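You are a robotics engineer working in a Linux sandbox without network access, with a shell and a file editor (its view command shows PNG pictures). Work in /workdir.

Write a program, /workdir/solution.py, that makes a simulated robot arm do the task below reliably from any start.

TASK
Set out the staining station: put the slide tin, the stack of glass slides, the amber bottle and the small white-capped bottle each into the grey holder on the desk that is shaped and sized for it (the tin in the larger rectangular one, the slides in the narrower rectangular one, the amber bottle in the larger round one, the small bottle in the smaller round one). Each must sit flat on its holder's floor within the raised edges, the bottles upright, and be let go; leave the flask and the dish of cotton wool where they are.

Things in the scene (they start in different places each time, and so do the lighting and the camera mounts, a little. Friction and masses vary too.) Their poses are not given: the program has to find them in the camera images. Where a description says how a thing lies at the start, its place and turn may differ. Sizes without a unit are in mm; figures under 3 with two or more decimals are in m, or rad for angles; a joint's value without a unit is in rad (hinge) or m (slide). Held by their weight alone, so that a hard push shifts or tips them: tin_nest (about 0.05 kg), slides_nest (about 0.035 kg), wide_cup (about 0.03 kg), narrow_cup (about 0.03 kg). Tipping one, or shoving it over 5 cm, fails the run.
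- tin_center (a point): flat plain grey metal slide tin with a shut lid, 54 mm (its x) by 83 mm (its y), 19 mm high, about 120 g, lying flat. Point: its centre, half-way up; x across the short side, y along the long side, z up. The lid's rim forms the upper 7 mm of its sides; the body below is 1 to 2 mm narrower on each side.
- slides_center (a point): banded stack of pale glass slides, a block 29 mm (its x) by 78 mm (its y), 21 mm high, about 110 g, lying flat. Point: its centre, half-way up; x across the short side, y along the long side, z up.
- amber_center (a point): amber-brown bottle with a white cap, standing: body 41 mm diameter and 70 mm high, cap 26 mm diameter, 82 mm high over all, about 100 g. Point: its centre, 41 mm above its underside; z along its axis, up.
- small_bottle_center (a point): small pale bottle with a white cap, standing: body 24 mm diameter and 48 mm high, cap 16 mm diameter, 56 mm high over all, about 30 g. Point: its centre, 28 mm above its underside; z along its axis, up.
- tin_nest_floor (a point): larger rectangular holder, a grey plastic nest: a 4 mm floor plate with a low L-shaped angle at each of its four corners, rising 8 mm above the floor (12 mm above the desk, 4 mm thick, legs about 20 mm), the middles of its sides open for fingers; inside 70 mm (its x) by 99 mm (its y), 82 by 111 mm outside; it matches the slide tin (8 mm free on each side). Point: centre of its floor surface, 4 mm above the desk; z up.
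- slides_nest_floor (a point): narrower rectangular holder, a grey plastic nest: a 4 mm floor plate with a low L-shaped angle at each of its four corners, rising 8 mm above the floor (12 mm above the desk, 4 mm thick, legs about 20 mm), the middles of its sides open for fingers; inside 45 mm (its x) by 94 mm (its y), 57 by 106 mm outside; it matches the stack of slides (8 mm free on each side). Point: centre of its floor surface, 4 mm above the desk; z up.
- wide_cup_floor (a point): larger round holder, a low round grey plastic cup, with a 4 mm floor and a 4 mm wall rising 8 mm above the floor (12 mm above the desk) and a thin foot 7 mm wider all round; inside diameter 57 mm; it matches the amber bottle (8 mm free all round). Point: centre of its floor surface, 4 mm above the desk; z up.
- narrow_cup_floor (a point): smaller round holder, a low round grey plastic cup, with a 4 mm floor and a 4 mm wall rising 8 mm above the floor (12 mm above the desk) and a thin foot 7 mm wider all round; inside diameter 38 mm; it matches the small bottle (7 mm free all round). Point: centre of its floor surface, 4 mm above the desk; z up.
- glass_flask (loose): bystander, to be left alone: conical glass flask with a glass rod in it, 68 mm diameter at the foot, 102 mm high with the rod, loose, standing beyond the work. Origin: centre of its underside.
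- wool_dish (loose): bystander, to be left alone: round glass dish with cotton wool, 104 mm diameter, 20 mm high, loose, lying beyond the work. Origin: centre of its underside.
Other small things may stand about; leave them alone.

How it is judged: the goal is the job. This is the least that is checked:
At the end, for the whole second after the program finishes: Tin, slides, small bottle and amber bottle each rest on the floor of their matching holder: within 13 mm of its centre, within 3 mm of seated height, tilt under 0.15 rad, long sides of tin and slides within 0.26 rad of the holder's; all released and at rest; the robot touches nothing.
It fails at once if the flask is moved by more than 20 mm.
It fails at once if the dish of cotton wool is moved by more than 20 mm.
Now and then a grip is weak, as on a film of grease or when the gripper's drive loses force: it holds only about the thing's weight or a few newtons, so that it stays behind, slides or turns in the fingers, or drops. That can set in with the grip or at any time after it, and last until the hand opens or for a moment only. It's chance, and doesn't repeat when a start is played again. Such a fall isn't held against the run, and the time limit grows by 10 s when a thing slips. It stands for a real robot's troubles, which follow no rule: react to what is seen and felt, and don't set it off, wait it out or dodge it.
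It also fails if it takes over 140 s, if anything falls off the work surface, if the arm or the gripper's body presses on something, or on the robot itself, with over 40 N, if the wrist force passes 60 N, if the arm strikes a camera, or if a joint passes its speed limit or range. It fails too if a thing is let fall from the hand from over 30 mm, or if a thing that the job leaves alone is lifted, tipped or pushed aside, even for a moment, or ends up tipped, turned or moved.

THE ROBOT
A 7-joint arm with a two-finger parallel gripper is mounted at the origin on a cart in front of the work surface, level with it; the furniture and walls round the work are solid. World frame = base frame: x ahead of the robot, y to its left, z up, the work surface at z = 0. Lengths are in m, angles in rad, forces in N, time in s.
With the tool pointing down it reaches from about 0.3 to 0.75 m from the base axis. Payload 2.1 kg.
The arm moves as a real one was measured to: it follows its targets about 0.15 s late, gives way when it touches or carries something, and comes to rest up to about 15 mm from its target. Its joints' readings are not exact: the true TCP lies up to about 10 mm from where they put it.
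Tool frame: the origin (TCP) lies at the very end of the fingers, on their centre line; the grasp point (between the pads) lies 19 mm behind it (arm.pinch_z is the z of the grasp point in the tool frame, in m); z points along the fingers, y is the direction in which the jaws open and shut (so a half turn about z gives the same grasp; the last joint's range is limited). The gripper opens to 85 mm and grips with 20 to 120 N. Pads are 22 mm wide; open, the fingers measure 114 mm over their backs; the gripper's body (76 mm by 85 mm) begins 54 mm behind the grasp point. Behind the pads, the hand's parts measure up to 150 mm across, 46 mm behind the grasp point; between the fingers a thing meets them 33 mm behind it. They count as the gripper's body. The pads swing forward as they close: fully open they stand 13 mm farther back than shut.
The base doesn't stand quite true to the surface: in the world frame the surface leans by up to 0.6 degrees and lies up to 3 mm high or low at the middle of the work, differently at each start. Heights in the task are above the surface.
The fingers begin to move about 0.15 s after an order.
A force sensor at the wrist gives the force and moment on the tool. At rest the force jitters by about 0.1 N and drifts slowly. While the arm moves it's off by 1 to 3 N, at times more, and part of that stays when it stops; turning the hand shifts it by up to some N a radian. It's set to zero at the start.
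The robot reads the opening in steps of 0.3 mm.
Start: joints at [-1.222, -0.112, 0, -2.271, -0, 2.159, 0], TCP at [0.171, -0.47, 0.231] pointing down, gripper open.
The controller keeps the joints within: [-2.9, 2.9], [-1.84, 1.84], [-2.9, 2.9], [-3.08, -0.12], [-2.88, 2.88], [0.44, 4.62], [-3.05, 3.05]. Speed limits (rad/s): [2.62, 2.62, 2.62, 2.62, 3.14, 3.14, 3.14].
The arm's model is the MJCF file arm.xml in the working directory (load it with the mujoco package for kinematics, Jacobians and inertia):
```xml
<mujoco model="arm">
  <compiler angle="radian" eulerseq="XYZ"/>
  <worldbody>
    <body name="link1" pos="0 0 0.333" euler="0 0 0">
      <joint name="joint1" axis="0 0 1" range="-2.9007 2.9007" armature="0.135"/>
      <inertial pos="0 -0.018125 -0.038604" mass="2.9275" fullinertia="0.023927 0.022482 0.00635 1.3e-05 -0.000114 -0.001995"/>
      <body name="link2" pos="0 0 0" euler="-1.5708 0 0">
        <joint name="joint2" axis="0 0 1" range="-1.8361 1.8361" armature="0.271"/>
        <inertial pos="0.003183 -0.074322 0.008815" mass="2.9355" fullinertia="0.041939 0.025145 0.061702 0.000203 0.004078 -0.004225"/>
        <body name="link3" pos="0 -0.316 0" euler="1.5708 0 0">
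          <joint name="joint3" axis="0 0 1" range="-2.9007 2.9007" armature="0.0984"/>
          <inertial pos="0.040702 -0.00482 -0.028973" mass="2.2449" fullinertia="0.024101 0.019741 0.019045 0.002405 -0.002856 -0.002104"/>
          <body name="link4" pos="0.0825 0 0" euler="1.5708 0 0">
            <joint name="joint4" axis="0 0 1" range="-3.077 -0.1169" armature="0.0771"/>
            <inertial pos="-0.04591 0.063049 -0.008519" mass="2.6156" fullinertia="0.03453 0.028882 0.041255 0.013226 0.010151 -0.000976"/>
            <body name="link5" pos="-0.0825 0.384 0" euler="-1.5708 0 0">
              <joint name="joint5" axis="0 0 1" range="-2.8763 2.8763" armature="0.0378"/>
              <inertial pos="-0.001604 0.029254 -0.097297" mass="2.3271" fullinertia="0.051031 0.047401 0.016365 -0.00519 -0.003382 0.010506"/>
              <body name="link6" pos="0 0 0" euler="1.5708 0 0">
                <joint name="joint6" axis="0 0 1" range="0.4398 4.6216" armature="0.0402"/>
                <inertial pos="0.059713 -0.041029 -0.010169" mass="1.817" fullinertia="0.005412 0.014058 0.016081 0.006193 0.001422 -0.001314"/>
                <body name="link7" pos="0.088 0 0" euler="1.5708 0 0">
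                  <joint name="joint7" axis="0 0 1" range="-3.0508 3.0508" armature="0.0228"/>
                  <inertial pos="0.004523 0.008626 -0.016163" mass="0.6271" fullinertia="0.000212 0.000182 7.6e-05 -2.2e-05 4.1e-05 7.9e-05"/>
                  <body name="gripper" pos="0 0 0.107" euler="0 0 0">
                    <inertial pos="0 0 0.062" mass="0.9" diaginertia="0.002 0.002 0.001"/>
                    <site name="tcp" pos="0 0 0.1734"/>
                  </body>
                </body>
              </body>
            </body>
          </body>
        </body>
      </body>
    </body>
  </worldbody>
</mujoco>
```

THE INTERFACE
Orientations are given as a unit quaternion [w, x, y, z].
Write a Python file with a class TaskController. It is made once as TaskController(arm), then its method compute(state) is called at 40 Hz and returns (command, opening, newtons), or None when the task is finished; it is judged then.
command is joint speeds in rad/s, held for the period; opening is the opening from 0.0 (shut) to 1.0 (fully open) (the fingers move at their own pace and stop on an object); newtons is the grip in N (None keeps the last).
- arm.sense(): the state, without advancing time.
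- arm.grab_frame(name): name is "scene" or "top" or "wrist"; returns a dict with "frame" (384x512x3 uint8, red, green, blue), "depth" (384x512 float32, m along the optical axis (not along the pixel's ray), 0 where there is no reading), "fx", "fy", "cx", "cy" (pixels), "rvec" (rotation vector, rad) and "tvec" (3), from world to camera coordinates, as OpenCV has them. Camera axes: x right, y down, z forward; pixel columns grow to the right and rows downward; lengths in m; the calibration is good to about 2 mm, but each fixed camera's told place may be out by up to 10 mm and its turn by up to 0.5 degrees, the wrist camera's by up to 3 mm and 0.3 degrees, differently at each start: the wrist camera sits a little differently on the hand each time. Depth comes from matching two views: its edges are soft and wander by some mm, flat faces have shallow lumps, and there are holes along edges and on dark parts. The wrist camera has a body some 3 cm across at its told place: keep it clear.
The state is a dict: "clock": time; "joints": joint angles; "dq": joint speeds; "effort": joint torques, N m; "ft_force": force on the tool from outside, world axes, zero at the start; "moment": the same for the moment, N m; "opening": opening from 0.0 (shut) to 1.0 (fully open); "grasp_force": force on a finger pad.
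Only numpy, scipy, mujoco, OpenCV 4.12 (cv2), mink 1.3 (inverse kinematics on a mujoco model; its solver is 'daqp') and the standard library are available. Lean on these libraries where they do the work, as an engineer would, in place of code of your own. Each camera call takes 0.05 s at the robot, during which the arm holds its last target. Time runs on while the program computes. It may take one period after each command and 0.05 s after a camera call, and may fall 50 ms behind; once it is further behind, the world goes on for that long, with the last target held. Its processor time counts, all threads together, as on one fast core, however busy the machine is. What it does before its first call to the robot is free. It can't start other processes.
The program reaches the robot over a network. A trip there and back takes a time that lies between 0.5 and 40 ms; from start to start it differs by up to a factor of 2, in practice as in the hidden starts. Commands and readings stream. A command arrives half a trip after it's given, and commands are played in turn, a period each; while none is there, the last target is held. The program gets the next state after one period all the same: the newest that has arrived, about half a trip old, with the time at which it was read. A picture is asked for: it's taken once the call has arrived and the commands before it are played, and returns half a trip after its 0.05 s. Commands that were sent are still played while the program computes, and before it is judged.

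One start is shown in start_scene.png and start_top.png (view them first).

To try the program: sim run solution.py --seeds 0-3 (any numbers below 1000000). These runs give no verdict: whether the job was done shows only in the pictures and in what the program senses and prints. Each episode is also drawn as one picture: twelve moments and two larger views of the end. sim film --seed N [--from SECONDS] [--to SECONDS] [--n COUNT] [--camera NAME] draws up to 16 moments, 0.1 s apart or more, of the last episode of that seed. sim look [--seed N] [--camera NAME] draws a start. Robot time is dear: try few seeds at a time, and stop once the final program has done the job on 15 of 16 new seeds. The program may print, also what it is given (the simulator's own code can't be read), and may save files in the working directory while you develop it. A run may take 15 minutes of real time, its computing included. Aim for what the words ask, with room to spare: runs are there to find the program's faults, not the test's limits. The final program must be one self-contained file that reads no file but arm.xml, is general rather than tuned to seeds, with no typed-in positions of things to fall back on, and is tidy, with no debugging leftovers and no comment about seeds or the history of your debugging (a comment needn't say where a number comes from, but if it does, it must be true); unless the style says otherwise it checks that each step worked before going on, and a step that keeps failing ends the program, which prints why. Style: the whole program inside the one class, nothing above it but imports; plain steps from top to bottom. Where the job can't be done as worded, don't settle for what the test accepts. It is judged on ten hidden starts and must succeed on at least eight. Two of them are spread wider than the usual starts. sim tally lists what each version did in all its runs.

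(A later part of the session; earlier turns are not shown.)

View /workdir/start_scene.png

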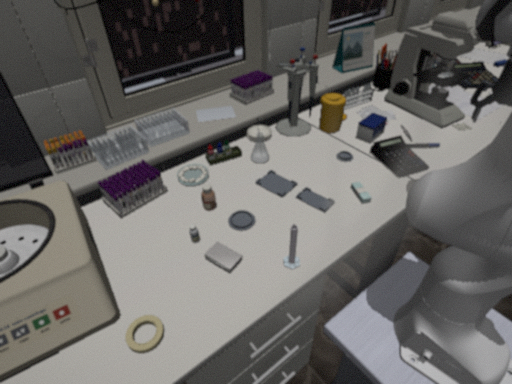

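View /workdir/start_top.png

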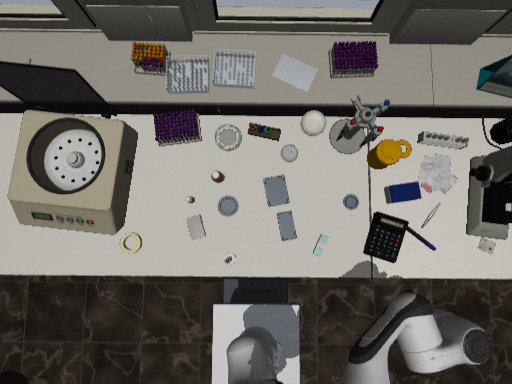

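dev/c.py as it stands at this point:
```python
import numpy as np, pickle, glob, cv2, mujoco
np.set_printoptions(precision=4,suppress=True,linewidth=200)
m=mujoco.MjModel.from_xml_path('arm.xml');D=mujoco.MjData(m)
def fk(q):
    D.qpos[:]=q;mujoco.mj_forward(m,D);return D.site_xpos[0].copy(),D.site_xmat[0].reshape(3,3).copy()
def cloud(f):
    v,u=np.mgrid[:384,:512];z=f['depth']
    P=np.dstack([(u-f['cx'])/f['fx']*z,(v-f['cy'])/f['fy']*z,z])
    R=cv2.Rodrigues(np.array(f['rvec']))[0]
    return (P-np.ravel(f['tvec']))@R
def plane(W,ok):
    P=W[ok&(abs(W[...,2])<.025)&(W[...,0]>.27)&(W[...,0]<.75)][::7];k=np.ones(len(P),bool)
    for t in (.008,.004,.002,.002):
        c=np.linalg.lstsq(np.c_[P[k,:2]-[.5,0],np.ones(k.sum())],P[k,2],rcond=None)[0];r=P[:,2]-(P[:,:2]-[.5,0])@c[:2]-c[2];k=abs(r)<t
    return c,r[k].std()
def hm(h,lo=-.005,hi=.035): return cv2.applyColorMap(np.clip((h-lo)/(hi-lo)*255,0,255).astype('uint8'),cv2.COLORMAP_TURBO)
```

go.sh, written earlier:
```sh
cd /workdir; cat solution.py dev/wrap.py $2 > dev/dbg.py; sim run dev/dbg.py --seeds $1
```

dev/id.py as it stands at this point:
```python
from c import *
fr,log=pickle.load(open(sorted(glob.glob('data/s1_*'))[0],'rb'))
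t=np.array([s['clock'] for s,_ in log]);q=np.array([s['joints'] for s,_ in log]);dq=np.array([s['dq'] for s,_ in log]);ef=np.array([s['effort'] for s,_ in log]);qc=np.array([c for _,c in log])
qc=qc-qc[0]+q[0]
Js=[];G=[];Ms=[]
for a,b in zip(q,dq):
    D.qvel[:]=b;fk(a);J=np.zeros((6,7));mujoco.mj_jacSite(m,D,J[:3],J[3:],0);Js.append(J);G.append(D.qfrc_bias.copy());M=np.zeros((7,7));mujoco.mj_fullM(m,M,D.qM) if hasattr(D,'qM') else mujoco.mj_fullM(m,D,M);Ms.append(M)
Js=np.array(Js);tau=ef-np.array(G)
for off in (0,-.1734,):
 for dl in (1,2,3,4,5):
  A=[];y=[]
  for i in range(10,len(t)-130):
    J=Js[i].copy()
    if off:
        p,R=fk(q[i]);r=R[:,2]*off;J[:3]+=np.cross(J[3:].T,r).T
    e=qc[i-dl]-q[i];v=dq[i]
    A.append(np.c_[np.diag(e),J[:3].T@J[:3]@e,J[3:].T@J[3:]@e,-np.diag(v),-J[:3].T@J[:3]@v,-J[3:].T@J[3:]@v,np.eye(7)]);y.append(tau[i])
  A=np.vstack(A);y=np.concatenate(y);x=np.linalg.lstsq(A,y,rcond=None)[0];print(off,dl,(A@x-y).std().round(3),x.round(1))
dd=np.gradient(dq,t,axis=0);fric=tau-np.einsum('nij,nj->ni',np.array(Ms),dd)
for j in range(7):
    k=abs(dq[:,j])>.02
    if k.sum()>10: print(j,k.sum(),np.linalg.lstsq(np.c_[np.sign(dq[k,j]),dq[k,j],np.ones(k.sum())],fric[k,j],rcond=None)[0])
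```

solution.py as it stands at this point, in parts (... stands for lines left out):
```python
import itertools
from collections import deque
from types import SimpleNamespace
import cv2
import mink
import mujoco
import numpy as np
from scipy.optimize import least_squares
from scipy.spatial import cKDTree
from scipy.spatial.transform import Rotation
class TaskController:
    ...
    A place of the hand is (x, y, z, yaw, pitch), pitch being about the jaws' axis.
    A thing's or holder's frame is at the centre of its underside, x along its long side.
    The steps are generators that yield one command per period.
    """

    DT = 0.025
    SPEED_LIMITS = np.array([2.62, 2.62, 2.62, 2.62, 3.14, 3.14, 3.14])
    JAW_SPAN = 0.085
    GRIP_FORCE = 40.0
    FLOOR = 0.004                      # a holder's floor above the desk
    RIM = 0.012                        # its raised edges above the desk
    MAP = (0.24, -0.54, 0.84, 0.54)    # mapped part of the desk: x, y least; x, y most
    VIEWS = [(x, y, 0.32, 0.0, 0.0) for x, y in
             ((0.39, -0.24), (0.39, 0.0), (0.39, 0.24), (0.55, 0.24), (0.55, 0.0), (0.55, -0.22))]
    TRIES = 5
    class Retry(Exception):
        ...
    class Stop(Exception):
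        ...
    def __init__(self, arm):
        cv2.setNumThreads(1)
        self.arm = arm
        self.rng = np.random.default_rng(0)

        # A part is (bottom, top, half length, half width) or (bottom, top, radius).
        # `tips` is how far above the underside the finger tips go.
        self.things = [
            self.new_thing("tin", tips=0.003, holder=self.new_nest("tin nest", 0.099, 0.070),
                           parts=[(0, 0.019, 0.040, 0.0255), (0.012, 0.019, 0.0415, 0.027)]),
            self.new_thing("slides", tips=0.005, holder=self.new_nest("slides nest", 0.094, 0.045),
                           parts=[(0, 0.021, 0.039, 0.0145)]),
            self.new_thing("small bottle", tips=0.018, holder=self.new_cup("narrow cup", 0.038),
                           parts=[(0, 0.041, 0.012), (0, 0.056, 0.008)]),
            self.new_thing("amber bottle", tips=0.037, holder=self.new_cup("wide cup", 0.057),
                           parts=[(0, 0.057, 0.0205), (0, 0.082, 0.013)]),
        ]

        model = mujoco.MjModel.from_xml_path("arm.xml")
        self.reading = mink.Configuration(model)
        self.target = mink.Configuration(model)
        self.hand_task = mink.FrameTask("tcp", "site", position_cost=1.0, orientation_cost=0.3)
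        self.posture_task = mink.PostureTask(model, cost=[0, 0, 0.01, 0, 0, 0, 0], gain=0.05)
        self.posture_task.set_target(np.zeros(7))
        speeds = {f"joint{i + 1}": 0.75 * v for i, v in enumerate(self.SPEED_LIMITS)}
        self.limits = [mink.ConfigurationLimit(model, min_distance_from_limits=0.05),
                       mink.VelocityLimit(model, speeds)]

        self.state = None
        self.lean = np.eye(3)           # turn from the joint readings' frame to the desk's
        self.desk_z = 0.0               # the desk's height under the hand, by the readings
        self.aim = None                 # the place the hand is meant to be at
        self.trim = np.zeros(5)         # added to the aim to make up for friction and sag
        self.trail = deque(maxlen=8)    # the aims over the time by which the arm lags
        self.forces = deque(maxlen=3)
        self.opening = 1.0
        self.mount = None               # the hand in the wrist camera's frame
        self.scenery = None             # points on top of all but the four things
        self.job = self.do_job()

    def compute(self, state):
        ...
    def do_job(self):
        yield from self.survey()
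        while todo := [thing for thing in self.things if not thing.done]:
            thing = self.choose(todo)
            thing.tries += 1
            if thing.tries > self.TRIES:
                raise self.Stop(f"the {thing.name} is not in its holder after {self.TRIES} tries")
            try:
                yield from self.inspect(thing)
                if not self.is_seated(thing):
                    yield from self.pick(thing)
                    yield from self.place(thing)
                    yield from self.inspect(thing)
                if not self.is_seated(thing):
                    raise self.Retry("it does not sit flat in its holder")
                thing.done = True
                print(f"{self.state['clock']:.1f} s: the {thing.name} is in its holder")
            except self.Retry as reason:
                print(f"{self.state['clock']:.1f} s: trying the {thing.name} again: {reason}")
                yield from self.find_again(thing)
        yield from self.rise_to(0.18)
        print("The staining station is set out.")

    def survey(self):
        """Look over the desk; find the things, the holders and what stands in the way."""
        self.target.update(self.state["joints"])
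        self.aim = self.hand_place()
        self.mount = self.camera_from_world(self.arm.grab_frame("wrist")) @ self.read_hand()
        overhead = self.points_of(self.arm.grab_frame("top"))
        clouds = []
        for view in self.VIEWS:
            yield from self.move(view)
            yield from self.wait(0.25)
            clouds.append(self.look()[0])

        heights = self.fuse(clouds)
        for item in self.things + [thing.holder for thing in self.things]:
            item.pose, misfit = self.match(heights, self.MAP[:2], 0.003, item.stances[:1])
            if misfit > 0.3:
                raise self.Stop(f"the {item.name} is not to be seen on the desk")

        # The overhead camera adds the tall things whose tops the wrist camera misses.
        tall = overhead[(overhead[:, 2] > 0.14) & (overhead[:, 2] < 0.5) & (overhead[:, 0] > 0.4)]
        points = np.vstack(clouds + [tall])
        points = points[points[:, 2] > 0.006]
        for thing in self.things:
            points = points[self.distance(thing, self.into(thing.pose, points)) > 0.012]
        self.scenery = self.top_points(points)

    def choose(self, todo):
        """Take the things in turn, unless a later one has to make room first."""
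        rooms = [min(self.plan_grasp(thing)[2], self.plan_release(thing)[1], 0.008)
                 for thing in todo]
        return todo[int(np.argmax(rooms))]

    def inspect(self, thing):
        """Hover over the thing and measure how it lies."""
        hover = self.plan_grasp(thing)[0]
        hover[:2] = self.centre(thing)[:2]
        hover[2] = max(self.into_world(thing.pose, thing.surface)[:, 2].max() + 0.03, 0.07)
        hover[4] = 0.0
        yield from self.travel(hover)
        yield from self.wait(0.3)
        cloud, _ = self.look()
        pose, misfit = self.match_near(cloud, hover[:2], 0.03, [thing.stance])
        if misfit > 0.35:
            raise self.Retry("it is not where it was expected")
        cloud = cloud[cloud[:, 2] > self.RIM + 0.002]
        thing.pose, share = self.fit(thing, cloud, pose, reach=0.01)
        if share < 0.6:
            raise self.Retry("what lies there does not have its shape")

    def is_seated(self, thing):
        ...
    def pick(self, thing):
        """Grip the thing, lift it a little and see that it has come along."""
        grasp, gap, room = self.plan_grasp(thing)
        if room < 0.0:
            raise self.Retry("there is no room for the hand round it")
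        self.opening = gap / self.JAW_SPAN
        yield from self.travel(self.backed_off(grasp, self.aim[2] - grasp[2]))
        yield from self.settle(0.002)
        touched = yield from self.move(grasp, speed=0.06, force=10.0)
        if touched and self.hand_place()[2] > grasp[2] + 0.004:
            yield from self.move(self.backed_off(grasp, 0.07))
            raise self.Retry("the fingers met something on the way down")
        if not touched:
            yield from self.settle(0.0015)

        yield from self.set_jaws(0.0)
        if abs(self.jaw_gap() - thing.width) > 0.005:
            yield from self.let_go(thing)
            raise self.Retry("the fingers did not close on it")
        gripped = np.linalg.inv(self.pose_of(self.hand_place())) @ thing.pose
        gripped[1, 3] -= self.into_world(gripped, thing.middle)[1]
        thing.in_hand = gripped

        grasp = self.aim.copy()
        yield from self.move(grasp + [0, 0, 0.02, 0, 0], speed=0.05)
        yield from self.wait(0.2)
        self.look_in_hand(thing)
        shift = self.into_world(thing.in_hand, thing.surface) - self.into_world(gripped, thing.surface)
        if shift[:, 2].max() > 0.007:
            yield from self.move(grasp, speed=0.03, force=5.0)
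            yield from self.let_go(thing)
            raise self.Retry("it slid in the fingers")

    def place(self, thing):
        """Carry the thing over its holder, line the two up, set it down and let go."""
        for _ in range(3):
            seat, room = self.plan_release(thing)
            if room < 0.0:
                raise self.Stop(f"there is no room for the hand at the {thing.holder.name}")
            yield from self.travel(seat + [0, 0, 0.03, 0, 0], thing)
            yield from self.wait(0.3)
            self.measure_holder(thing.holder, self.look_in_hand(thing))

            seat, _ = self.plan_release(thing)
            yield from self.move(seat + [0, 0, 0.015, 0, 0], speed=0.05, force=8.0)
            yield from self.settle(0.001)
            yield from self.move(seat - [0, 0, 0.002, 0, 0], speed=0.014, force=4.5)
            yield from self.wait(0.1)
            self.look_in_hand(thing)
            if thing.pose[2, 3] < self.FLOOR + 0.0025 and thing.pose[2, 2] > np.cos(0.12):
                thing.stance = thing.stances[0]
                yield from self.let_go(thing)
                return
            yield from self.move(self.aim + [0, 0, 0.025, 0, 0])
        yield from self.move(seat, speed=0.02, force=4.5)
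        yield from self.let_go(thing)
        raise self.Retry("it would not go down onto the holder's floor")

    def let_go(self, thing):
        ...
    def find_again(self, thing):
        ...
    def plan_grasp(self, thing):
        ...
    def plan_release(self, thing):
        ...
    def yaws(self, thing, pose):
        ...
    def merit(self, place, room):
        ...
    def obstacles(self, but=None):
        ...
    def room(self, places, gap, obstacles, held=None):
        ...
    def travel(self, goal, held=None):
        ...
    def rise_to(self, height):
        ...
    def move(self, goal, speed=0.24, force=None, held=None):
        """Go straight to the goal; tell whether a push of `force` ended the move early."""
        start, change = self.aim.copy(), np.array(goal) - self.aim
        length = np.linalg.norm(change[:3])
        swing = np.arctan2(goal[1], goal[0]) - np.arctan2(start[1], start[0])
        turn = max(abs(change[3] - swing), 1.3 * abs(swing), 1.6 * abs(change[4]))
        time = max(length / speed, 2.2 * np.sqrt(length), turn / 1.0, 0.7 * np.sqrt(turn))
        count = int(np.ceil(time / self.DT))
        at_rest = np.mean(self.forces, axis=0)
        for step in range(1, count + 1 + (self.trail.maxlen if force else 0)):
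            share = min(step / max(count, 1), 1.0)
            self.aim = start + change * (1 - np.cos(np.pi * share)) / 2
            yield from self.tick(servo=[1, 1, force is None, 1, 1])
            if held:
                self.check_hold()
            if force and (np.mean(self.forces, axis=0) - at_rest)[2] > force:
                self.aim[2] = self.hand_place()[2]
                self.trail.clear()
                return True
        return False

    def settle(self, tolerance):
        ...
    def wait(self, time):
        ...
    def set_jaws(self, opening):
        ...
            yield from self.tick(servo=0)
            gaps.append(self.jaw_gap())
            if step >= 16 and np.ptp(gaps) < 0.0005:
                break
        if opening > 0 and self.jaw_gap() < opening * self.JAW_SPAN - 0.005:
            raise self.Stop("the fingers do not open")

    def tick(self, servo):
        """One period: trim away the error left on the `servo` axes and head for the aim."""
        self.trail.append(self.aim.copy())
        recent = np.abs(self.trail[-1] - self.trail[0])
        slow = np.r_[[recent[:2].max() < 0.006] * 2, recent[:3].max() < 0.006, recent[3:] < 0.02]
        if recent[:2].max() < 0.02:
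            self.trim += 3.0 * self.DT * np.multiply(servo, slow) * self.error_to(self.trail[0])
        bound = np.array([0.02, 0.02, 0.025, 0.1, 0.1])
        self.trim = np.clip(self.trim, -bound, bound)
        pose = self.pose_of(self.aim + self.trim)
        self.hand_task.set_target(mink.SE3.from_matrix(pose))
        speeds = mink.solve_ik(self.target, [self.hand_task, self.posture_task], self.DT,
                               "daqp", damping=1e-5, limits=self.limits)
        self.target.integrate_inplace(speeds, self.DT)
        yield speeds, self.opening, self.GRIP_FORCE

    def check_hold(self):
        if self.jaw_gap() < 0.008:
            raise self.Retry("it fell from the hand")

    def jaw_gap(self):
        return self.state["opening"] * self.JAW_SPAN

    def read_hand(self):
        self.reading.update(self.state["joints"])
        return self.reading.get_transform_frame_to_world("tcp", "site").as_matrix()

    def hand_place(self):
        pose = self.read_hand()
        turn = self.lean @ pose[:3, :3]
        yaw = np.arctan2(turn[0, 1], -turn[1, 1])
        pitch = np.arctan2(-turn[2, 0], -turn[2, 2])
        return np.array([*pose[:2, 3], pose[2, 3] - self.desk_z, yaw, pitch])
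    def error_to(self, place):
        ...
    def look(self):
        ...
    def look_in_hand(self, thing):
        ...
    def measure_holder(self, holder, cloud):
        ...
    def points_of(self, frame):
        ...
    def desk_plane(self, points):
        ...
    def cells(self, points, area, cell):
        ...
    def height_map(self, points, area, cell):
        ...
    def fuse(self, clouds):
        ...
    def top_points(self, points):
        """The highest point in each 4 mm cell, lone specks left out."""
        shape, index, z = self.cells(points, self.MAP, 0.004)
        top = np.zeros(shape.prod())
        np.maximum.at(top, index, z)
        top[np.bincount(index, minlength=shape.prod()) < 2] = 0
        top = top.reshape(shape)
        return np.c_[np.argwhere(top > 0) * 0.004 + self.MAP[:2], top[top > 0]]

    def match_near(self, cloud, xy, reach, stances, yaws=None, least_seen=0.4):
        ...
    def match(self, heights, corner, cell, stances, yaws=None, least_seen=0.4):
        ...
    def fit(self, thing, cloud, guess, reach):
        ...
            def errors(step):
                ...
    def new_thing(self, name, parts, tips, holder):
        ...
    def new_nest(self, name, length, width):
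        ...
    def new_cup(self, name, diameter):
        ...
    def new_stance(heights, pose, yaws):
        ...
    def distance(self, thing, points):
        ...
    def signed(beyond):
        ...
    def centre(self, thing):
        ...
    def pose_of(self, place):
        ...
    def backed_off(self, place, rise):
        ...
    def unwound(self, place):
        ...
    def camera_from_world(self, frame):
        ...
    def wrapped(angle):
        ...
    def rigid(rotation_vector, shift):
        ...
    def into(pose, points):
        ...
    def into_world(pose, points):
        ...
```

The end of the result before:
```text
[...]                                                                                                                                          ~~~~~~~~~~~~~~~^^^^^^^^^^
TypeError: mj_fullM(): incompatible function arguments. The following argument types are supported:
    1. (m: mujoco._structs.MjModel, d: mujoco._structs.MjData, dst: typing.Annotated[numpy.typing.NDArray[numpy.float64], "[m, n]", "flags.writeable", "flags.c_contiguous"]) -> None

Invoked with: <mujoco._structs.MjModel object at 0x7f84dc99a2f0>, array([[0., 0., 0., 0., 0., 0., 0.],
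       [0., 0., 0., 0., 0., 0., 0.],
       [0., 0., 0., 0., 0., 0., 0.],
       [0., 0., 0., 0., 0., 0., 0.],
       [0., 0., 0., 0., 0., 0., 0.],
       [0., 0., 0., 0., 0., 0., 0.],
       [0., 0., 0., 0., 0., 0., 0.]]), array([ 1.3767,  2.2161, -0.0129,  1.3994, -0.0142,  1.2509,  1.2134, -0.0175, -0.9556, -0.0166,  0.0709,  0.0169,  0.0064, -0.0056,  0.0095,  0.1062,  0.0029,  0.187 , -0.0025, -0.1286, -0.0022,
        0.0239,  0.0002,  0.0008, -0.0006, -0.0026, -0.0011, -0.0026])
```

```bash
cd /workdir; sed -i "s/mujoco.mj_fullM(m,M,D.qM) if hasattr(D,'qM') else //" dev/id.py; python dev/id.py
```

```text
0 1 0.325 [ 29.1  48.5  57.8  15.6 263.6  19.2  13.3 294.7   2.5   5.6   7.7  -5.3   3.2 -64.4   3.2   1.6  29.6   0.8  -0.1  -0.9  -0.1   0.4  -0.    0.1  -0.1]
0 2 0.301 [ 34.   54.2  58.1  17.2 -75.2  22.4  14.7 371.    3.2   5.6   8.   -5.2   3.9 -68.6   3.8   1.6  31.2   0.9  -0.1  -0.9  -0.1   0.3  -0.1   0.1  -0.1]
0 3 0.294 [  37.6   60.5   58.7   18.1 -439.9   25.9   15.7  461.4    3.8    5.2    8.2   -5.3    4.5  -70.     4.4    1.4   30.4    0.9   -0.1   -0.8   -0.1    0.3   -0.1    0.    -0.1]
0 4 0.315 [  39.1   67.3   59.4   18.6 -785.8   29.4   16.2  551.1    4.     4.5    8.2   -5.9    5.   -66.6    4.8    1.1   25.3    0.8   -0.1   -0.7   -0.1    0.2   -0.1   -0.    -0.1]
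0 5 0.359 [   38.6    73.8    59.8    19.4 -1052.3    32.1    16.4   617.      3.8     3.5     7.8    -6.8     5.3   -58.      4.8     0.8    15.      0.6    -0.1    -0.7    -0.1     0.2    -0.1    -0.1
    -0.1]
-0.1734 1 0.266 [ 23.7  30.9  57.1  25.4 687.1  18.8  12.4 347.4   5.3   4.8   5.9   2.5   4.9  33.2   1.4   1.5  34.9   1.5  -0.   -1.   -0.1   0.5   0.    0.2  -0.1]
-0.1734 2 0.209 [ 29.4  31.4  55.2  27.6 534.7  20.9  13.1 449.7   7.5   5.    6.1   3.2   5.4  25.2   1.6   1.5  38.    1.7  -0.   -0.9  -0.1   0.5   0.    0.2  -0.1]
-0.1734 3 0.145 [ 35.4  30.9  52.6  28.2 348.1  23.1  12.8 585.1  10.3   5.    6.3   3.8   5.6  17.2   1.7   1.3  39.1   1.9  -0.   -0.9  -0.1   0.5   0.    0.1  -0.1]
-0.1734 4 0.102 [ 40.9  30.1  49.5  26.6 142.4  25.6  11.6 744.6  13.1   4.5   6.6   4.1   5.5  11.2   1.8   1.   35.5   1.9  -0.1  -0.8  -0.1   0.4   0.    0.1  -0.1]
-0.1734 5 0.142 [ 45.   30.8  46.2  23.4 -43.7  28.   10.1 892.4  15.1   3.7   7.1   3.8   5.2   9.9   1.6   0.7  23.9   1.6  -0.1  -0.7  -0.1   0.4   0.    0.   -0.1]
0 407 [ 0.8433 -0.611   0.0066]
1 339 [ 1.0352 -0.0241 -1.3544]
2 102 [ 0.662  -3.6503  0.0617]
3 349 [ 0.9435 -0.129   0.628 ]
5 146 [ 0.9172  0.0066 -0.1652]
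6 389 [0.4903 0.0121 0.0048]
```

```bash
cd /workdir; cat > dev/id2.py <<'E'
from c import *
X=[]
for fn in glob.glob('data/r_*'):
    log=pickle.load(open(fn,'rb'))[1]
    t=np.array([l[0]['clock'] for l in log]);k=np.r_[True,np.diff(t)>0];log=[l for l,a in zip(log,k) if a];t=t[k]
    dq=np.array([l[0]['dq'] for l in log]);dd=np.gradient(dq,t,axis=0)
    for l,a in zip(log,dd):
        s=l[0]
        if s['grasp_force']>1: continue
        D.qvel[:]=s['dq'];p,R=fk(s['joints']);M=np.zeros((7,7));mujoco.mj_fullM(m,D,M);J=np.zeros((6,7));mujoco.mj_jacSite(m,D,J[:3],J[3:],0)
        X.append((s['dq'],s['effort']-D.qfrc_bias-M@a,J[2]))
dq,f,Jz=[np.array(x) for x in zip(*X)]
for j in range(7):
    k=abs(dq[:,j])>.015
    if k.sum()>10:
        A=np.c_[np.sign(dq[k,j]),dq[k,j],np.ones(k.sum()),Jz[k,j]];x=np.linalg.lstsq(A,f[k,j],rcond=None)[0];print(j,k.sum(),x,(A@x-f[k,j]).std(),abs(dq[:,j]).max())
        print('   ',[round(float(np.median((f[:,j]-x[2]-x[3]*Jz[:,j])[kk]*np.sign(dq[kk,j]))),2) for a,b in ((.004,.01),(.01,.02),(.02,.05),(.05,.1),(.1,.3),(.3,2)) if (kk:=(abs(dq[:,j])>a)&(abs(dq[:,j])<b)).any()])
    else: print(j,k.sum(),abs(f[:,j]).max())
E
python dev/id2.py
```

```text
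0 1045 [ 0.8218 -0.7514  0.0165  0.    ] 0.23332733711520717 0.7725080226137756
    [0.87, 0.79, 0.73, 0.81, 0.79, 0.43]
1 1881 [ 1.1733 -0.1083  0.6431  3.5676] 0.2042547618359076 0.8152536232073179
    [1.13, 1.19, 1.2, 1.17, 1.16, 1.12]
2 700 [0.5684 0.093  0.1264 3.835 ] 0.35678653147896994 0.14193937110979227
    [0.72, 0.66, 0.67, 0.61, 0.55]
3 1609 [ 0.9156 -0.3092 -0.3623  2.4801] 0.132946817071651 1.0703779357667593
    [0.92, 0.93, 0.91, 0.9, 0.87, 0.77]
4 250 [ 0.7677  0.2102  0.2632 19.3869] 0.11206919187300703 0.45563696210316756
    [0.79, 0.79, 0.78, 0.79, 0.84, 0.87]
5 1447 [ 0.9004  0.042   0.2427 -3.8353] 0.04437744758618371 1.0575695082331757
    [0.91, 0.91, 0.9, 0.91, 0.91, 0.93]
6 1334 [ 0.493  -0.0047 -0.0007  0.    ] 0.03821197388580095 1.4947639629027327
    [0.5, 0.5, 0.5, 0.49, 0.49, 0.49]
```

```bash
cd /workdir; python - <<'E'
s=open('solution.py').read()
s=s.replace('''    JAW_SPAN =''','''    # The arm's spring, damper and dry friction, roughly as fitted to its logged torques.
    JOINT_SPRING = np.diag([40.0, 30.0, 50.0, 26.0, 35.0, 25.0, 11.0])
    JOINT_DAMPER = np.diag([4.0, 6.0, 4.5, 5.0, 3.0, 2.0, 1.0])
    FLANGE_SPRING = np.diag([750.0] * 3 + [14.0] * 3)
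    FLANGE_DAMPER = np.diag([36.0] * 3 + [2.0] * 3)
    FRICTION = np.array([0.8, 1.15, 0.6, 0.9, 0.78, 0.9, 0.49])
    JAW_SPAN =''')
a=s.index('    def tick(');b=s.index('    def check_hold')
s=s[:a]+'''    def tick(self, servo):
        """One period: trim away the error left on the `servo` axes and head for the aim."""
        self.trail.append(self.aim.copy())
        recent = np.abs(self.trail[-1] - self.trail[0])
        slow = np.r_[[recent[:2].max() < 0.003] * 2, recent[:3].max() < 0.003, recent[3:] < 0.01]
        self.trim += self.GAIN * self.DT * np.multiply(servo, slow) * self.error_to(self.trail[0])
        self.trim = np.clip(self.trim, -self.MOST_TRIM, self.MOST_TRIM)

        self.hand_task.set_target(mink.SE3.from_matrix(self.pose_of(self.aim + self.trim)))
        speeds = mink.solve_ik(self.target, [self.hand_task, self.posture_task], self.DT,
                               "daqp", damping=1e-5, limits=self.limits)
        self.target.integrate_inplace(speeds, self.DT)
        change = 0.5 * (self.lead_for(speeds) - self.lead)
        self.lead += change
        self.speeds = speeds
        command = speeds + change / self.DT
        yield command, self.opening, self.GRIP_FORCE

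    def lead_for(self, speeds):
        """How far the joint targets must run ahead to pull the arm along at these speeds."""
        jacobian = self.target.get_frame_jacobian("gripper", "body")
        spring = self.JOINT_SPRING + jacobian.T @ self.FLANGE_SPRING @ jacobian
        damper = self.JOINT_DAMPER + jacobian.T @ self.FLANGE_DAMPER @ jacobian
        pull = self.KF * self.FRICTION * np.tanh(speeds / self.V0) + self.KD * damper @ speeds
        pull += self.KM * self.target.get_inertia_matrix() @ np.clip((speeds - self.speeds) / self.DT, -5, 5)
        return np.linalg.solve(spring, pull)

'''+s[b:]
s=s.replace('''    TRIES = 5
''','''    MOST_TRIM = np.array([0.02, 0.02, 0.025, 0.1, 0.1])
    TRIES = 5
    GAIN, KF, V0, KD, KM = 3.0, 0.9, 0.01, 1.0, 1.0
''')
s=s.replace('''        self.trail = deque(maxlen=8) ''','''        self.lead = np.zeros(7)         # how far the joint targets run ahead of the path
        self.speeds = np.zeros(7)
        self.trail = deque(maxlen=6) ''')
s=s.replace("self.aim = start + change * (1 - np.cos(np.pi * share)) / 2","self.aim = start + change * share ** 3 * (10 - 15 * share + 6 * share ** 2)")
s=s.replace("2.2 * np.sqrt(length)","2.4 * np.sqrt(length)")
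open('solution.py','w').write(s)
E
cat > dev/mock.py <<'E'
import sys;sys.path.insert(0,'.')
from c import *
from solution import TaskController as T
from collections import deque
t=T(None)
def run(delay=3,fs=1.,**kw):
    M=mujoco.MjModel.from_xml_path('arm.xml');M.opt.gravity[:]=0;M.opt.timestep=.001;M.dof_frictionloss[:]=fs*np.array([.8,1.17,.65,.92,.78,.9,.49]);M.opt.noslip_iterations=3;d=mujoco.MjData(M)
    d.qpos[:]=[0,-.112,0,-2.271,0,2.159,0];qt=d.qpos.copy();mujoco.mj_forward(M,d)
    t.trim[:]=0;t.lead[:]=0;t.speeds[:]=0;t.trail=deque(maxlen=kw.pop('N',6))
    for k,v in kw.items(): setattr(t,k,v)
    out=[];cur=[]
    def job():
        t.target.update(qt);t.aim=t.hand_place()
        for x,y,yw in ((.6,.22,-.4),(.37,-.27,.3),(.68,-.1,1.2),(.4,.05,0)):
            yield from t.move([x,y,t.aim[2],yw,0]);yield from t.move([x,y,.11,yw,0]);yield from t.wait(.3)
            t.desk_z=np.random.default_rng(int(x*100)).uniform(-.003,.003)
            yield from t.move([x+.004,y-.005,.11,yw+.05,0]);n=len(cur);yield from t.settle(.002);a=len(cur)-n
            n=len(cur);yield from t.move([x+.004,y-.005,.02,yw+.05,0],speed=.07);dn=max(cur[n:]);n=len(cur);yield from t.settle(.001);b=len(cur)-n
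            yield from t.wait(.5);e=np.abs(t.error_to(t.aim)[:3]).max()
            n=len(cur);yield from t.move(t.aim+[0,0,.05,0,0],speed=.1);yield from t.move(t.aim+[0,0,.05,0,0]);out.append((a,b,dn*1e3,max(cur[n:])*1e3,e*1e3))
    t.job=job();Q=deque([np.zeros(7)]*delay);J=np.zeros((6,7));vm=0
    while True:
        r=t.compute(dict(joints=d.qpos.copy(),ft_force=np.zeros(3),opening=1,clock=d.time))
        if r is None: break
        cur.append(np.linalg.norm(t.error_to(t.aim)[:2]));vm=max(vm,abs(r[0]/t.SPEED_LIMITS).max())
        Q.append(r[0]);v=Q.popleft()
        for i in range(25):
            qt+=v*.001;mujoco.mj_jacBody(M,d,J[:3],J[3:],8)
            d.qfrc_applied[:]=(T.JOINT_SPRING+J.T@T.FLANGE_SPRING@J)@(qt-d.qpos)-(T.JOINT_DAMPER+J.T@T.FLANGE_DAMPER@J)@d.qvel;mujoco.mj_step(M,d)
    o=np.array(out);print(delay,fs,kw,'settle',o[:,0],o[:,1],'down',o[:,2].round(1),'up',o[:,3].round(1),'rest',o[:,4].round(1),round(vm,2))
run(N=8,GAIN=3,KF=0,KD=0,KM=0,V0=.01)
for kw in (dict(KF=.9,KD=0,KM=0,N=8),dict(KF=.9,KD=1,KM=0),dict(KF=.9,KD=1,KM=1),dict(KF=1,KD=1,KM=.7),dict(KF=.9,V0=.004),dict(V0=.02),dict(V0=.01,GAIN=2),dict(GAIN=1.5),dict(GAIN=2,delay=4),dict(GAIN=2,delay=2),dict(fs=.7),dict(fs=1.3)): run(**kw)
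E
python dev/mock.py
```

```text
3 1.0 {'GAIN': 3, 'KF': 0, 'KD': 0, 'KM': 0, 'V0': 0.01} settle [20.  7. 16. 38.] [60. 53. 53. 32.] down [5.3 4.8 6.  7.2] up [11.4  9.4 10.8 10.8] rest [1.  0.3 0.2 0.2] 0.57
3 1.0 {'KF': 0.9, 'KD': 0, 'KM': 0} settle [ 7. 10. 11. 14.] [25. 23. 24. 26.] down [2.7 1.9 2.4 1.8] up [3.3 3.3 3.5 3.1] rest [0.5 0.3 0.5 0.6] 0.58
3 1.0 {'KF': 0.9, 'KD': 1, 'KM': 0} settle [14.  7. 11. 14.] [21. 32. 32. 35.] down [2.8 2.4 2.2 2.3] up [4.5 6.  5.4 5. ] rest [0.9 0.1 0.4 0.5] 0.63
3 1.0 {'KF': 0.9, 'KD': 1, 'KM': 1} settle [7. 7. 7. 7.] [7. 7. 7. 7.] down [1.3 1.7 1.2 2. ] up [2.9 3.4 3.2 2.9] rest [0.2 0.5 0.2 0.3] 0.63
3 1.0 {'KF': 1, 'KD': 1, 'KM': 0.7} settle [9. 7. 7. 9.] [ 7. 15. 15. 18.] down [1.9 1.6 1.1 2.2] up [3.5 2.9 3.2 4. ] rest [1.2 0.6 0.3 0.9] 0.63
3 1.0 {'KF': 0.9, 'V0': 0.004} settle [ 7.  7.  7. 11.] [ 7. 11.  7. 14.] down [2.  1.7 1.3 1.7] up [3.8 4.5 4.  4.2] rest [0.8 0.6 1.  0.8] 0.64
3 1.0 {'V0': 0.02} settle [ 7.  7.  7. 12.] [7. 7. 7. 7.] down [2.1 2.  1.4 1.8] up [3.6 4.  3.8 3.4] rest [0.5 1.  0.5 0.9] 0.63
3 1.0 {'V0': 0.01, 'GAIN': 2} settle [ 7.  7.  7. 17.] [ 7. 19.  7.  7.] down [1.4 1.6 1.2 1.3] up [3.  3.7 3.3 3.6] rest [0.3 0.7 0.7 1.6] 0.63
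3 1.0 {'GAIN': 1.5} settle [7. 7. 7. 8.] [ 7. 29. 10. 60.] down [1.4 1.6 1.4 2. ] up [2.4 3.1 3.1 3.7] rest [0.4 1.  0.9 0.9] 0.63
4 1.0 {'GAIN': 2} settle [ 7.  7.  7. 11.] [ 7. 22.  7. 41.] down [1.5 1.8 1.3 2.1] up [3.1 3.8 3.8 4. ] rest [0.3 0.7 0.8 0.9] 0.63
2 1.0 {'GAIN': 2} settle [ 7.  7.  7. 17.] [ 7. 17.  7. 41.] down [1.4 1.5 1.2 1.2] up [2.7 3.5 2.9 3.8] rest [0.3 0.7 0.6 0.9] 0.63
3 0.7 {} settle [ 9.  7.  7. 11.] [8. 7. 7. 7.] down [1.8 1.3 1.6 1.3] up [2.9 2.4 3.6 2.9] rest [1.2 1.8 1.1 2. ] 0.63
3 1.3 {} settle [ 7.  7. 19.  7.] [39. 26.  7. 31.] down [1.7 1.8 2.3 1. ] up [5.  4.3 5.3 3.3] rest [0.8 0.9 0.4 0.9] 0.63
```

```bash
cd /workdir; python - <<'E'
s=open('solution.py').read()
def R(a,b):
    global s
    assert s.count(a)==1,(s.count(a),a); s=s.replace(a,b)
R("    GAIN, KF, V0, KD, KM = 3.0, 0.9, 0.01, 1.0, 1.0\n","")
R("self.GAIN *","3.0 *")
R('''        pull = self.KF * self.FRICTION * np.tanh(speeds / self.V0) + self.KD * damper @ speeds
        pull += self.KM * self.target.get_inertia_matrix() @ np.clip((speeds - self.speeds) / self.DT, -5, 5)
''','''        speeding_up = np.clip((speeds - self.speeds) / self.DT, -5, 5)
        pull = (0.9 * self.FRICTION * np.tanh(speeds / 0.01) + damper @ speeds
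                + self.target.get_inertia_matrix() @ speeding_up)
''')
R('''        command = speeds + change / self.DT
        yield command, self.opening''','''        yield speeds + change / self.DT, self.opening''')
R('''                self.aim[2] = self.hand_place()[2]
                self.trail.clear()
''','''                yield from self.move([*self.aim[:2], self.hand_place()[2], *self.aim[3:]])
''')
R('''        points = np.vstack(clouds + [tall])
        points = points[points[:, 2] > 0.006]
        for thing in self.things:
            points = points[self.distance(thing, self.into(thing.pose, points)) > 0.012]
        self.scenery = self.top_points(points)
''','''        points = np.vstack([self.top_points(np.vstack(clouds)), self.top_points(tall)])
        for thing in self.things:
            points = points[self.distance(thing, self.into(thing.pose, points)) > 0.012]
        self.scenery = points
''')
R('''        """The highest point in each 4 mm cell, lone specks left out."""''','''        """The highest point in each 4 mm cell, but for cells that mostly show bare desk."""''')
R('''        top[np.bincount(index, minlength=shape.prod()) < 2] = 0
''','''        raised = np.bincount(index, z > 0.006, minlength=shape.prod())
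        top[raised <= 0.35 * np.bincount(index, minlength=shape.prod())] = 0
''')
a=s.index('        """Take the things in turn');b=s.index('    def inspect')
s=s[:a]+'''        """The first thing of the order of work that leaves the hand most room throughout."""
        poses = [thing.pose for thing in todo]
        known, best = {}, None
        for order in itertools.permutations(todo):
            rooms = []
            for count, thing in enumerate(order):
                case = thing.name, frozenset(other.name for other in order[:count])
                if case not in known:
                    known[case] = min(self.plan_grasp(thing)[2], self.plan_release(thing)[1], 0.012)
                rooms.append(known[case])
                thing.pose = thing.holder.pose @ self.rigid([0, 0, 0], [0, 0, self.FLOOR])
            for thing, pose in zip(todo, poses):
                thing.pose = pose
            if best is None or sorted(rooms) > best[0]:
                best = sorted(rooms), order[0]
        return best[1]

'''+s[b:]
R('''        if room < 0.0:
            raise self.Retry("there is no room for the hand round it")''','''        if min(room, self.plan_release(thing)[1]) < 0.0:
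            raise self.Retry("there is no room for the hand round it or its holder")''')
R('''            seat, room = self.plan_release(thing)
            if room < 0.0:
                raise self.Stop(f"there is no room for the hand at the {thing.holder.name}")
''','''            seat, _ = self.plan_release(thing)
''')
R('''seat - [0, 0, 0.002, 0, 0], speed=0.014, force=4.5)''','''seat - [0, 0, 0.004, 0, 0], speed=0.014, force=3.5)''')
R('''            if thing.pose[2, 3] < self.FLOOR + 0.0025 and thing.pose[2, 2] > np.cos(0.12):
''','''            lowest = self.into_world(thing.pose, thing.surface)[:, 2].min()
            if lowest < self.FLOOR + 0.0025 and thing.pose[2, 2] > np.cos(0.15 if thing.round else 0.45):
''')
R('''            print(f"{self.state['clock']:.1f} s: the {thing.name} is in its holder")''','''            print(f"{self.state['clock']:.1f} s: {thing.name} set in the {thing.holder.name}")''')
open('solution.py','w').write(s)
E
bash dev/go.sh 1-3
```

```text
seed 1: ran (44.66 s, 3.71 s of it while the program computed)
  peaks (forces smoothed over 0.04 s; joint_speed as a share of its limit): {'wrist_N': 2.01, 'joint_speed': 0.64}
  printed:
    tag 08247218
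      12.7 f8 near [-1.  5.] yaw 0.52 mf 0.013
      12.7 f8 fit tin share 1.00 d [-0.6  0.6  0.4] [-0.   -0.    0.04] z 0.4 tilt 0.002 gap 84.9
      12.7 f8 PICK tin [ 0.574 -0.046  0.003  0.564  0.   ] room -0.049 0.017
    12.7 s: trying the tin again: there is no room for the hand round it or its holder
      19.4 f10 near [-1.  3.] yaw 0.52 mf 0.013
      19.4 f10 fit tin share 1.00 d [-1.1 -0.9  0.4] [0.01 0.   0.06] z 0.4 tilt 0.008 gap 84.9
      19.4 f10 PICK tin [ 0.575 -0.046  0.003  0.581  0.   ] room -0.049 0.017
    19.4 s: trying the tin again: there is no room for the hand round it or its holder
      26.2 f12 near [-1.  3.] yaw 0.52 mf 0.011
      26.2 f12 fit tin share 1.00 d [-0.9 -0.9  0.4] [-0.    0.    0.02] z 0.4 tilt 0.003 gap 84.9
      26.2 f12 PICK tin [ 0.575 -0.046  0.003  0.548  0.   ] room -0.048 0.017
    26.2 s: trying the tin again: there is no room for the hand round it or its holder
      32.9 f14 near [-1.  3.] yaw 0.52 mf 0.011
      32.9 f14 fit tin share 1.00 d [-1.1 -0.8  0.4] [-0.   -0.    0.02] z 0.4 tilt 0.003 gap 84.9
      32.9 f14 PICK tin [ 0.574 -0.046  0.003  0.541  0.   ] room -0.049 0.017
    32.9 s: trying the tin again: there is no room for the hand round it or its holder
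      39.6 f16 near [-1.  3.] yaw 0.52 mf 0.010
      39.6 f16 fit tin share 1.00 d [-1.3 -0.7  0.4] [-0.    0.    0.01] z 0.4 tilt 0.001 gap 84.9
      39.6 f16 PICK tin [ 0.574 -0.046  0.003  0.53   0.   ] room -0.049 0.017
    39.6 s: trying the tin again: there is no room for the hand round it or its holder
    Stopped: the tin is not in its holder after 5 tries
seed 2: ran (60.64 s, 1.68 s of it while the program computed)
  peaks (forces smoothed over 0.04 s; joint_speed as a share of its limit): {'wrist_N': 8.09, 'joint_speed': 0.61}
  printed:
    tag 08267561
      12.9 f8 near [3. 3.] yaw 1.57 mf 0.017
      12.9 f8 fit tin share 1.00 d [ 1.7 -0.2  0.4] [-0.    0.    0.02] z 0.4 tilt 0.001 gap 84.9
      12.9 f8 PICK tin [ 0.564 -0.307  0.003 -1.554  0.   ] room 0.052 0.085
      15.9 f9 fit tin share 1.00 d [ 0.8 -1.5 -0. ] [-0. -0. -0.] z 18.1 tilt 0.002 gap 51.2
      19.7 f10 fit tin share 1.00 d [ 0.2 -0.2  0. ] [-0.   -0.    0.01] z 28.1 tilt 0.003 gap 51.2
      19.7 f10 near [-4.  4.] yaw 2.86 mf 0.021
      21.9 f10 touch at 4.2 force 3.5
      22.0 f11 fit tin share 1.00 d [-0.4  0.9  0. ] [ 0.    0.   -0.02] z 5.0 tilt 0.003 gap 51.2
      23.7 f12 near [-1. -1.] yaw 2.88 mf 0.096
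      23.7 f12 fit tin share 0.99 d [-1.1 -0.7  4.4] [-0.   -0.   -0.03] z 4.4 tilt 0.001 gap 84.9
      23.7 f12 SEAT tin [-1.   0.9  4.4] yaw -0.007 tilt 0.001
    23.7 s: tin set in the tin nest
      25.4 f13 near [-7.  7.] yaw 0.39 mf 0.013
      25.4 f13 fit slides share 0.99 d [-0.5 -1.2 -0.8] [ 0.01  0.   -0.01] z -0.8 tilt 0.007 gap 84.9
      25.4 f13 PICK slides [0.62  0.261 0.004 0.386 0.   ] room 0.053 0.029
      28.5 f14 fit slides share 1.00 d [ 0.1 -0.3 -0.1] [-0.01 -0.   -0.01] z 17.3 tilt 0.004 gap 27.5
      31.5 f15 fit slides share 1.00 d [-0.  -0.4  0. ] [-0. -0.  0.] z 33.8 tilt 0.019 gap 27.5
      31.5 f15 near [3. 5.] yaw 2.84 mf 0.025
      33.5 f15 touch at 3.1 force 3.5
      33.6 f16 fit slides share 1.00 d [-0.   0.5 -0. ] [ 0.  0. -0.] z 3.7 tilt 0.002 gap 27.5
      35.3 f17 near [-1.  1.] yaw 2.88 mf 0.107
      35.3 f17 fit slides share 1.00 d [-1.3  1.8  3.2] [ 0.    0.   -0.05] z 3.2 tilt 0.003 gap 84.9
      35.3 f17 SEAT slides [-0.3  0.4  3.2] yaw -0.012 tilt 0.003
    35.3 s: slides set in the slides nest
      37.0 f18 near [0. 8.] yaw 0.00 mf 0.023
      37.0 f18 fit small bottle share 0.96 d [-0.4 -0.6  0.2] [0.01 0.05 0.  ] z 0.2 tilt 0.051 gap 84.9
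      37.0 f18 PICK small bottle [ 0.592 -0.167  0.018 -0.524  0.   ] room 0.026 0.082
      40.4 f19 fit small bottle share 0.96 d [1.2 1.1 0. ] [ 0.01 -0.02 -0.  ] z 19.8 tilt 0.044 gap 21.7
      42.3 f20 fit small bottle share 0.98 d [-0.3  0.3 -5. ] [ 0.01  0.01 -0.  ] z 26.4 tilt 0.017 gap 21.4
      42.3 f20 near [5. 3.] yaw 0.00 mf 0.024
      44.4 f20 touch at 4.3 force 3.5
      44.5 f21 fit small bottle share 0.97 d [0.1 0.  0. ] [ 0. -0. -0.] z 5.1 tilt 0.005 gap 21.4
      46.2 f22 near [ 0. -2.] yaw 0.00 mf 0.052
      46.2 f22 fit small bottle share 0.98 d [0.2 0.8 4.1] [ 0.02  0.04 -0.  ] z 4.1 tilt 0.042 gap 84.9
      46.2 f22 SEAT small bottle [ 0.7 -1.3  4.1] yaw 0.000 tilt 0.042
    46.2 s: small bottle set in the narrow cup
      48.1 f23 near [0. 6.] yaw 0.00 mf 0.013
      48.1 f23 fit amber bottle share 0.99 d [ 1.3  2.3 -0.2] [ 0.03 -0.03 -0.  ] z -0.2 tilt 0.043 gap 84.9
      48.1 f23 PICK amber bottle [ 0.633 -0.014  0.037 -0.524  0.   ] room 0.017 0.024
      51.5 f24 fit amber bottle share 0.99 d [0.3 1.1 0. ] [-0.01  0.01  0.  ] z 19.0 tilt 0.039 gap 38.4
      54.0 f25 fit amber bottle share 1.00 d [ 0.  0. -0.] [-0.  0. -0.] z 29.8 tilt 0.035 gap 38.4
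      54.0 f25 near [2. 6.] yaw 0.00 mf 0.026
      56.5 f25 touch at 3.6 force 3.5
      56.6 f26 fit amber bottle share 1.00 d [-0.1 -0.2  0. ] [ 0. -0.  0.] z 4.4 tilt 0.034 gap 38.4
      58.4 f27 near [-2. -2.] yaw 0.00 mf 0.020
      58.4 f27 fit amber bottle share 1.00 d [1.3 2.5 3.8] [ 0.05 -0.   -0.  ] z 3.8 tilt 0.048 gap 84.9
      58.4 f27 SEAT amber bottle [-0.5 -0.8  3.8] yaw 0.000 tilt 0.048
    58.4 s: amber bottle set in the wide cup
    The staining station is set out.
seed 3: ran (78.73 s, 2.74 s of it while the program computed)
  peaks (forces smoothed over 0.04 s; joint_speed as a share of its limit): {'wrist_N': 8.04, 'joint_speed': 0.67}
  printed:
    tag 08283600
      13.3 f8 near [-3.  7.] yaw 0.92 mf 0.022
      13.3 f8 fit tin share 1.00 d [0.1 0.8 0.3] [ 0.    0.   -0.05] z 0.3 tilt 0.002 gap 84.9
      13.3 f8 PICK tin [0.641 0.218 0.003 0.865 0.   ] room 0.051 0.048
    16.3 s: trying the tin again: it fell from the hand
      20.7 f10 near [1. 1.] yaw 0.92 mf 0.019
      20.7 f10 fit tin share 1.00 d [-0.2  1.7  0.4] [ 0.    0.   -0.05] z 0.4 tilt 0.003 gap 84.9
      20.7 f10 PICK tin [0.648 0.215 0.003 0.863 0.   ] room 0.045 0.048
      23.7 f11 fit tin share 1.00 d [ 0.7  1.1 -0.3] [-0.03 -0.    0.01] z 18.1 tilt 0.001 gap 51.2
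    24.8 s: trying the tin again: it fell from the hand
      29.3 f13 near [-3.  3.] yaw 1.05 mf 0.012
      29.3 f13 fit tin share 1.00 d [-0.9 -0.2  0.4] [0.   0.   0.02] z 0.4 tilt 0.002 gap 84.9
      29.3 f13 PICK tin [0.642 0.194 0.003 1.065 0.   ] room 0.040 0.048
      32.3 f14 fit tin share 1.00 d [ 0.7  0.8 -0.3] [-0.03 -0.    0.01] z 17.9 tilt 0.001 gap 51.2
      34.9 f15 fit tin share 1.00 d [-0.1  0.2  0.1] [ 0. -0.  0.] z 32.3 tilt 0.015 gap 51.2
      34.9 f15 near [4. 7.] yaw 0.02 mf 0.042
      36.8 f15 touch at 4.4 force 3.5
      36.9 f16 fit tin share 1.00 d [-0.1  0.1 -0. ] [-0.    0.   -0.02] z 5.0 tilt 0.013 gap 51.2
      38.6 f17 near [-1. -1.] yaw 0.00 mf 0.091
      38.6 f17 fit tin share 1.00 d [ 0.5 -0.4  4.4] [ 0. -0.  0.] z 4.4 tilt 0.001 gap 84.9
      38.6 f17 SEAT tin [-0.6 -1.4  4.4] yaw -0.017 tilt 0.001
    38.6 s: tin set in the tin nest
      41.4 f18 near [1. 3.] yaw 1.05 mf 0.040
      41.4 f18 fit slides share 1.00 d [ 0.6 -0.1 -0.8] [-0.   -0.   -0.02] z -0.8 tilt 0.002 gap 84.9
      41.4 f18 PICK slides [0.421 0.108 0.004 1.028 0.   ] room 0.053 0.017
      44.3 f19 fit slides share 0.99 d [ 0.9 -1.  -0.2] [-0.01 -0.   -0.04] z 18.9 tilt 0.006 gap 27.5
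      47.2 f20 fit slides share 1.00 d [-0.   1.5 -0. ] [-0.01  0.   -0.02] z 30.2 tilt 0.021 gap 27.5
      47.2 f20 near [4. 6.] yaw 2.90 mf 0.024
      50.4 f21 fit slides share 1.00 d [-0.1  2.  -0. ] [-0.    0.    0.05] z 3.2 tilt 0.017 gap 27.5
      52.1 f22 near [-1. -3.] yaw 2.88 mf 0.089
      52.1 f22 fit slides share 1.00 d [ 0.3 -2.1  3.2] [0.   0.   0.04] z 3.2 tilt 0.004 gap 84.9
      52.1 f22 SEAT slides [ 1.2 -1.   3.2] yaw 0.024 tilt 0.004
    52.1 s: slides set in the slides nest
      54.0 f23 near [8. 2.] yaw 0.00 mf 0.018
      54.0 f23 fit small bottle share 0.98 d [-1.5 -0.6  0.4] [-0.02  0.04  0.  ] z 0.4 tilt 0.045 gap 84.9
      54.0 f23 PICK small bottle [ 0.509 -0.238  0.018 -0.262  0.   ] room 0.042 0.044
      57.2 f24 fit small bottle share 0.98 d [ 0.9  0.8 -0.2] [0.01 0.   0.  ] z 20.7 tilt 0.043 gap 21.7
      59.8 f25 fit small bottle share 0.98 d [ 0.2  0.2 -0. ] [ 0.01 -0.01 -0.  ] z 28.4 tilt 0.009 gap 21.7
      59.8 f25 near [1. 9.] yaw 0.00 mf 0.027
      62.4 f26 fit small bottle share 0.99 d [-0.4 -0.2  0.1] [-0.01  0.01 -0.  ] z 4.4 tilt 0.018 gap 21.7
      64.2 f27 near [0. 0.] yaw 0.00 mf 0.048
      64.2 f27 fit small bottle share 0.98 d [-0.1 -1.2  4.2] [-0.03  0.03  0.  ] z 4.2 tilt 0.040 gap 84.9
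      64.2 f27 SEAT small bottle [-0.4 -0.8  4.2] yaw 0.000 tilt 0.040
    64.2 s: small bottle set in the narrow cup
      66.2 f28 near [2. 4.] yaw 0.00 mf 0.010
      66.2 f28 fit amber bottle share 0.99 d [ 1.8 -1.  -0.3] [-0.02 -0.03  0.  ] z -0.3 tilt 0.040 gap 84.9
      66.2 f28 PICK amber bottle [ 0.455 -0.014  0.037 -0.524  0.   ] room 0.005 0.087
      69.4 f29 fit amber bottle share 1.00 d [ 1.   0.7 -0.1] [ 0. -0.  0.] z 19.8 tilt 0.036 gap 38.4
      72.5 f30 fit amber bottle share 1.00 d [0.2 0.1 0. ] [-0. -0.  0.] z 30.7 tilt 0.018 gap 38.4
      72.5 f30 near [-3.  2.] yaw 0.00 mf 0.030
      74.5 f30 touch at 3.7 force 3.5
      74.6 f31 fit amber bottle share 0.99 d [-0.   0.1  0. ] [ 0. -0. -0.] z 4.8 tilt 0.022 gap 38.4
      76.4 f32 near [-4. -2.] yaw 0.00 mf 0.023
      76.4 f32 fit amber bottle share 0.99 d [2.4 1.8 3.7] [ 0.01 -0.03 -0.  ] z 3.7 tilt 0.030 gap 84.9
      76.4 f32 SEAT amber bottle [-1.   0.   3.7] yaw 0.000 tilt 0.030
    76.4 s: amber bottle set in the wide cup
    The staining station is set out.
seed 1 drawn, picture: /workdir/pics/film_13_1.png
seed 2 drawn, picture: /workdir/pics/film_13_2.png
seed 3 drawn, picture: /workdir/pics/film_13_3.png
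3 run
```

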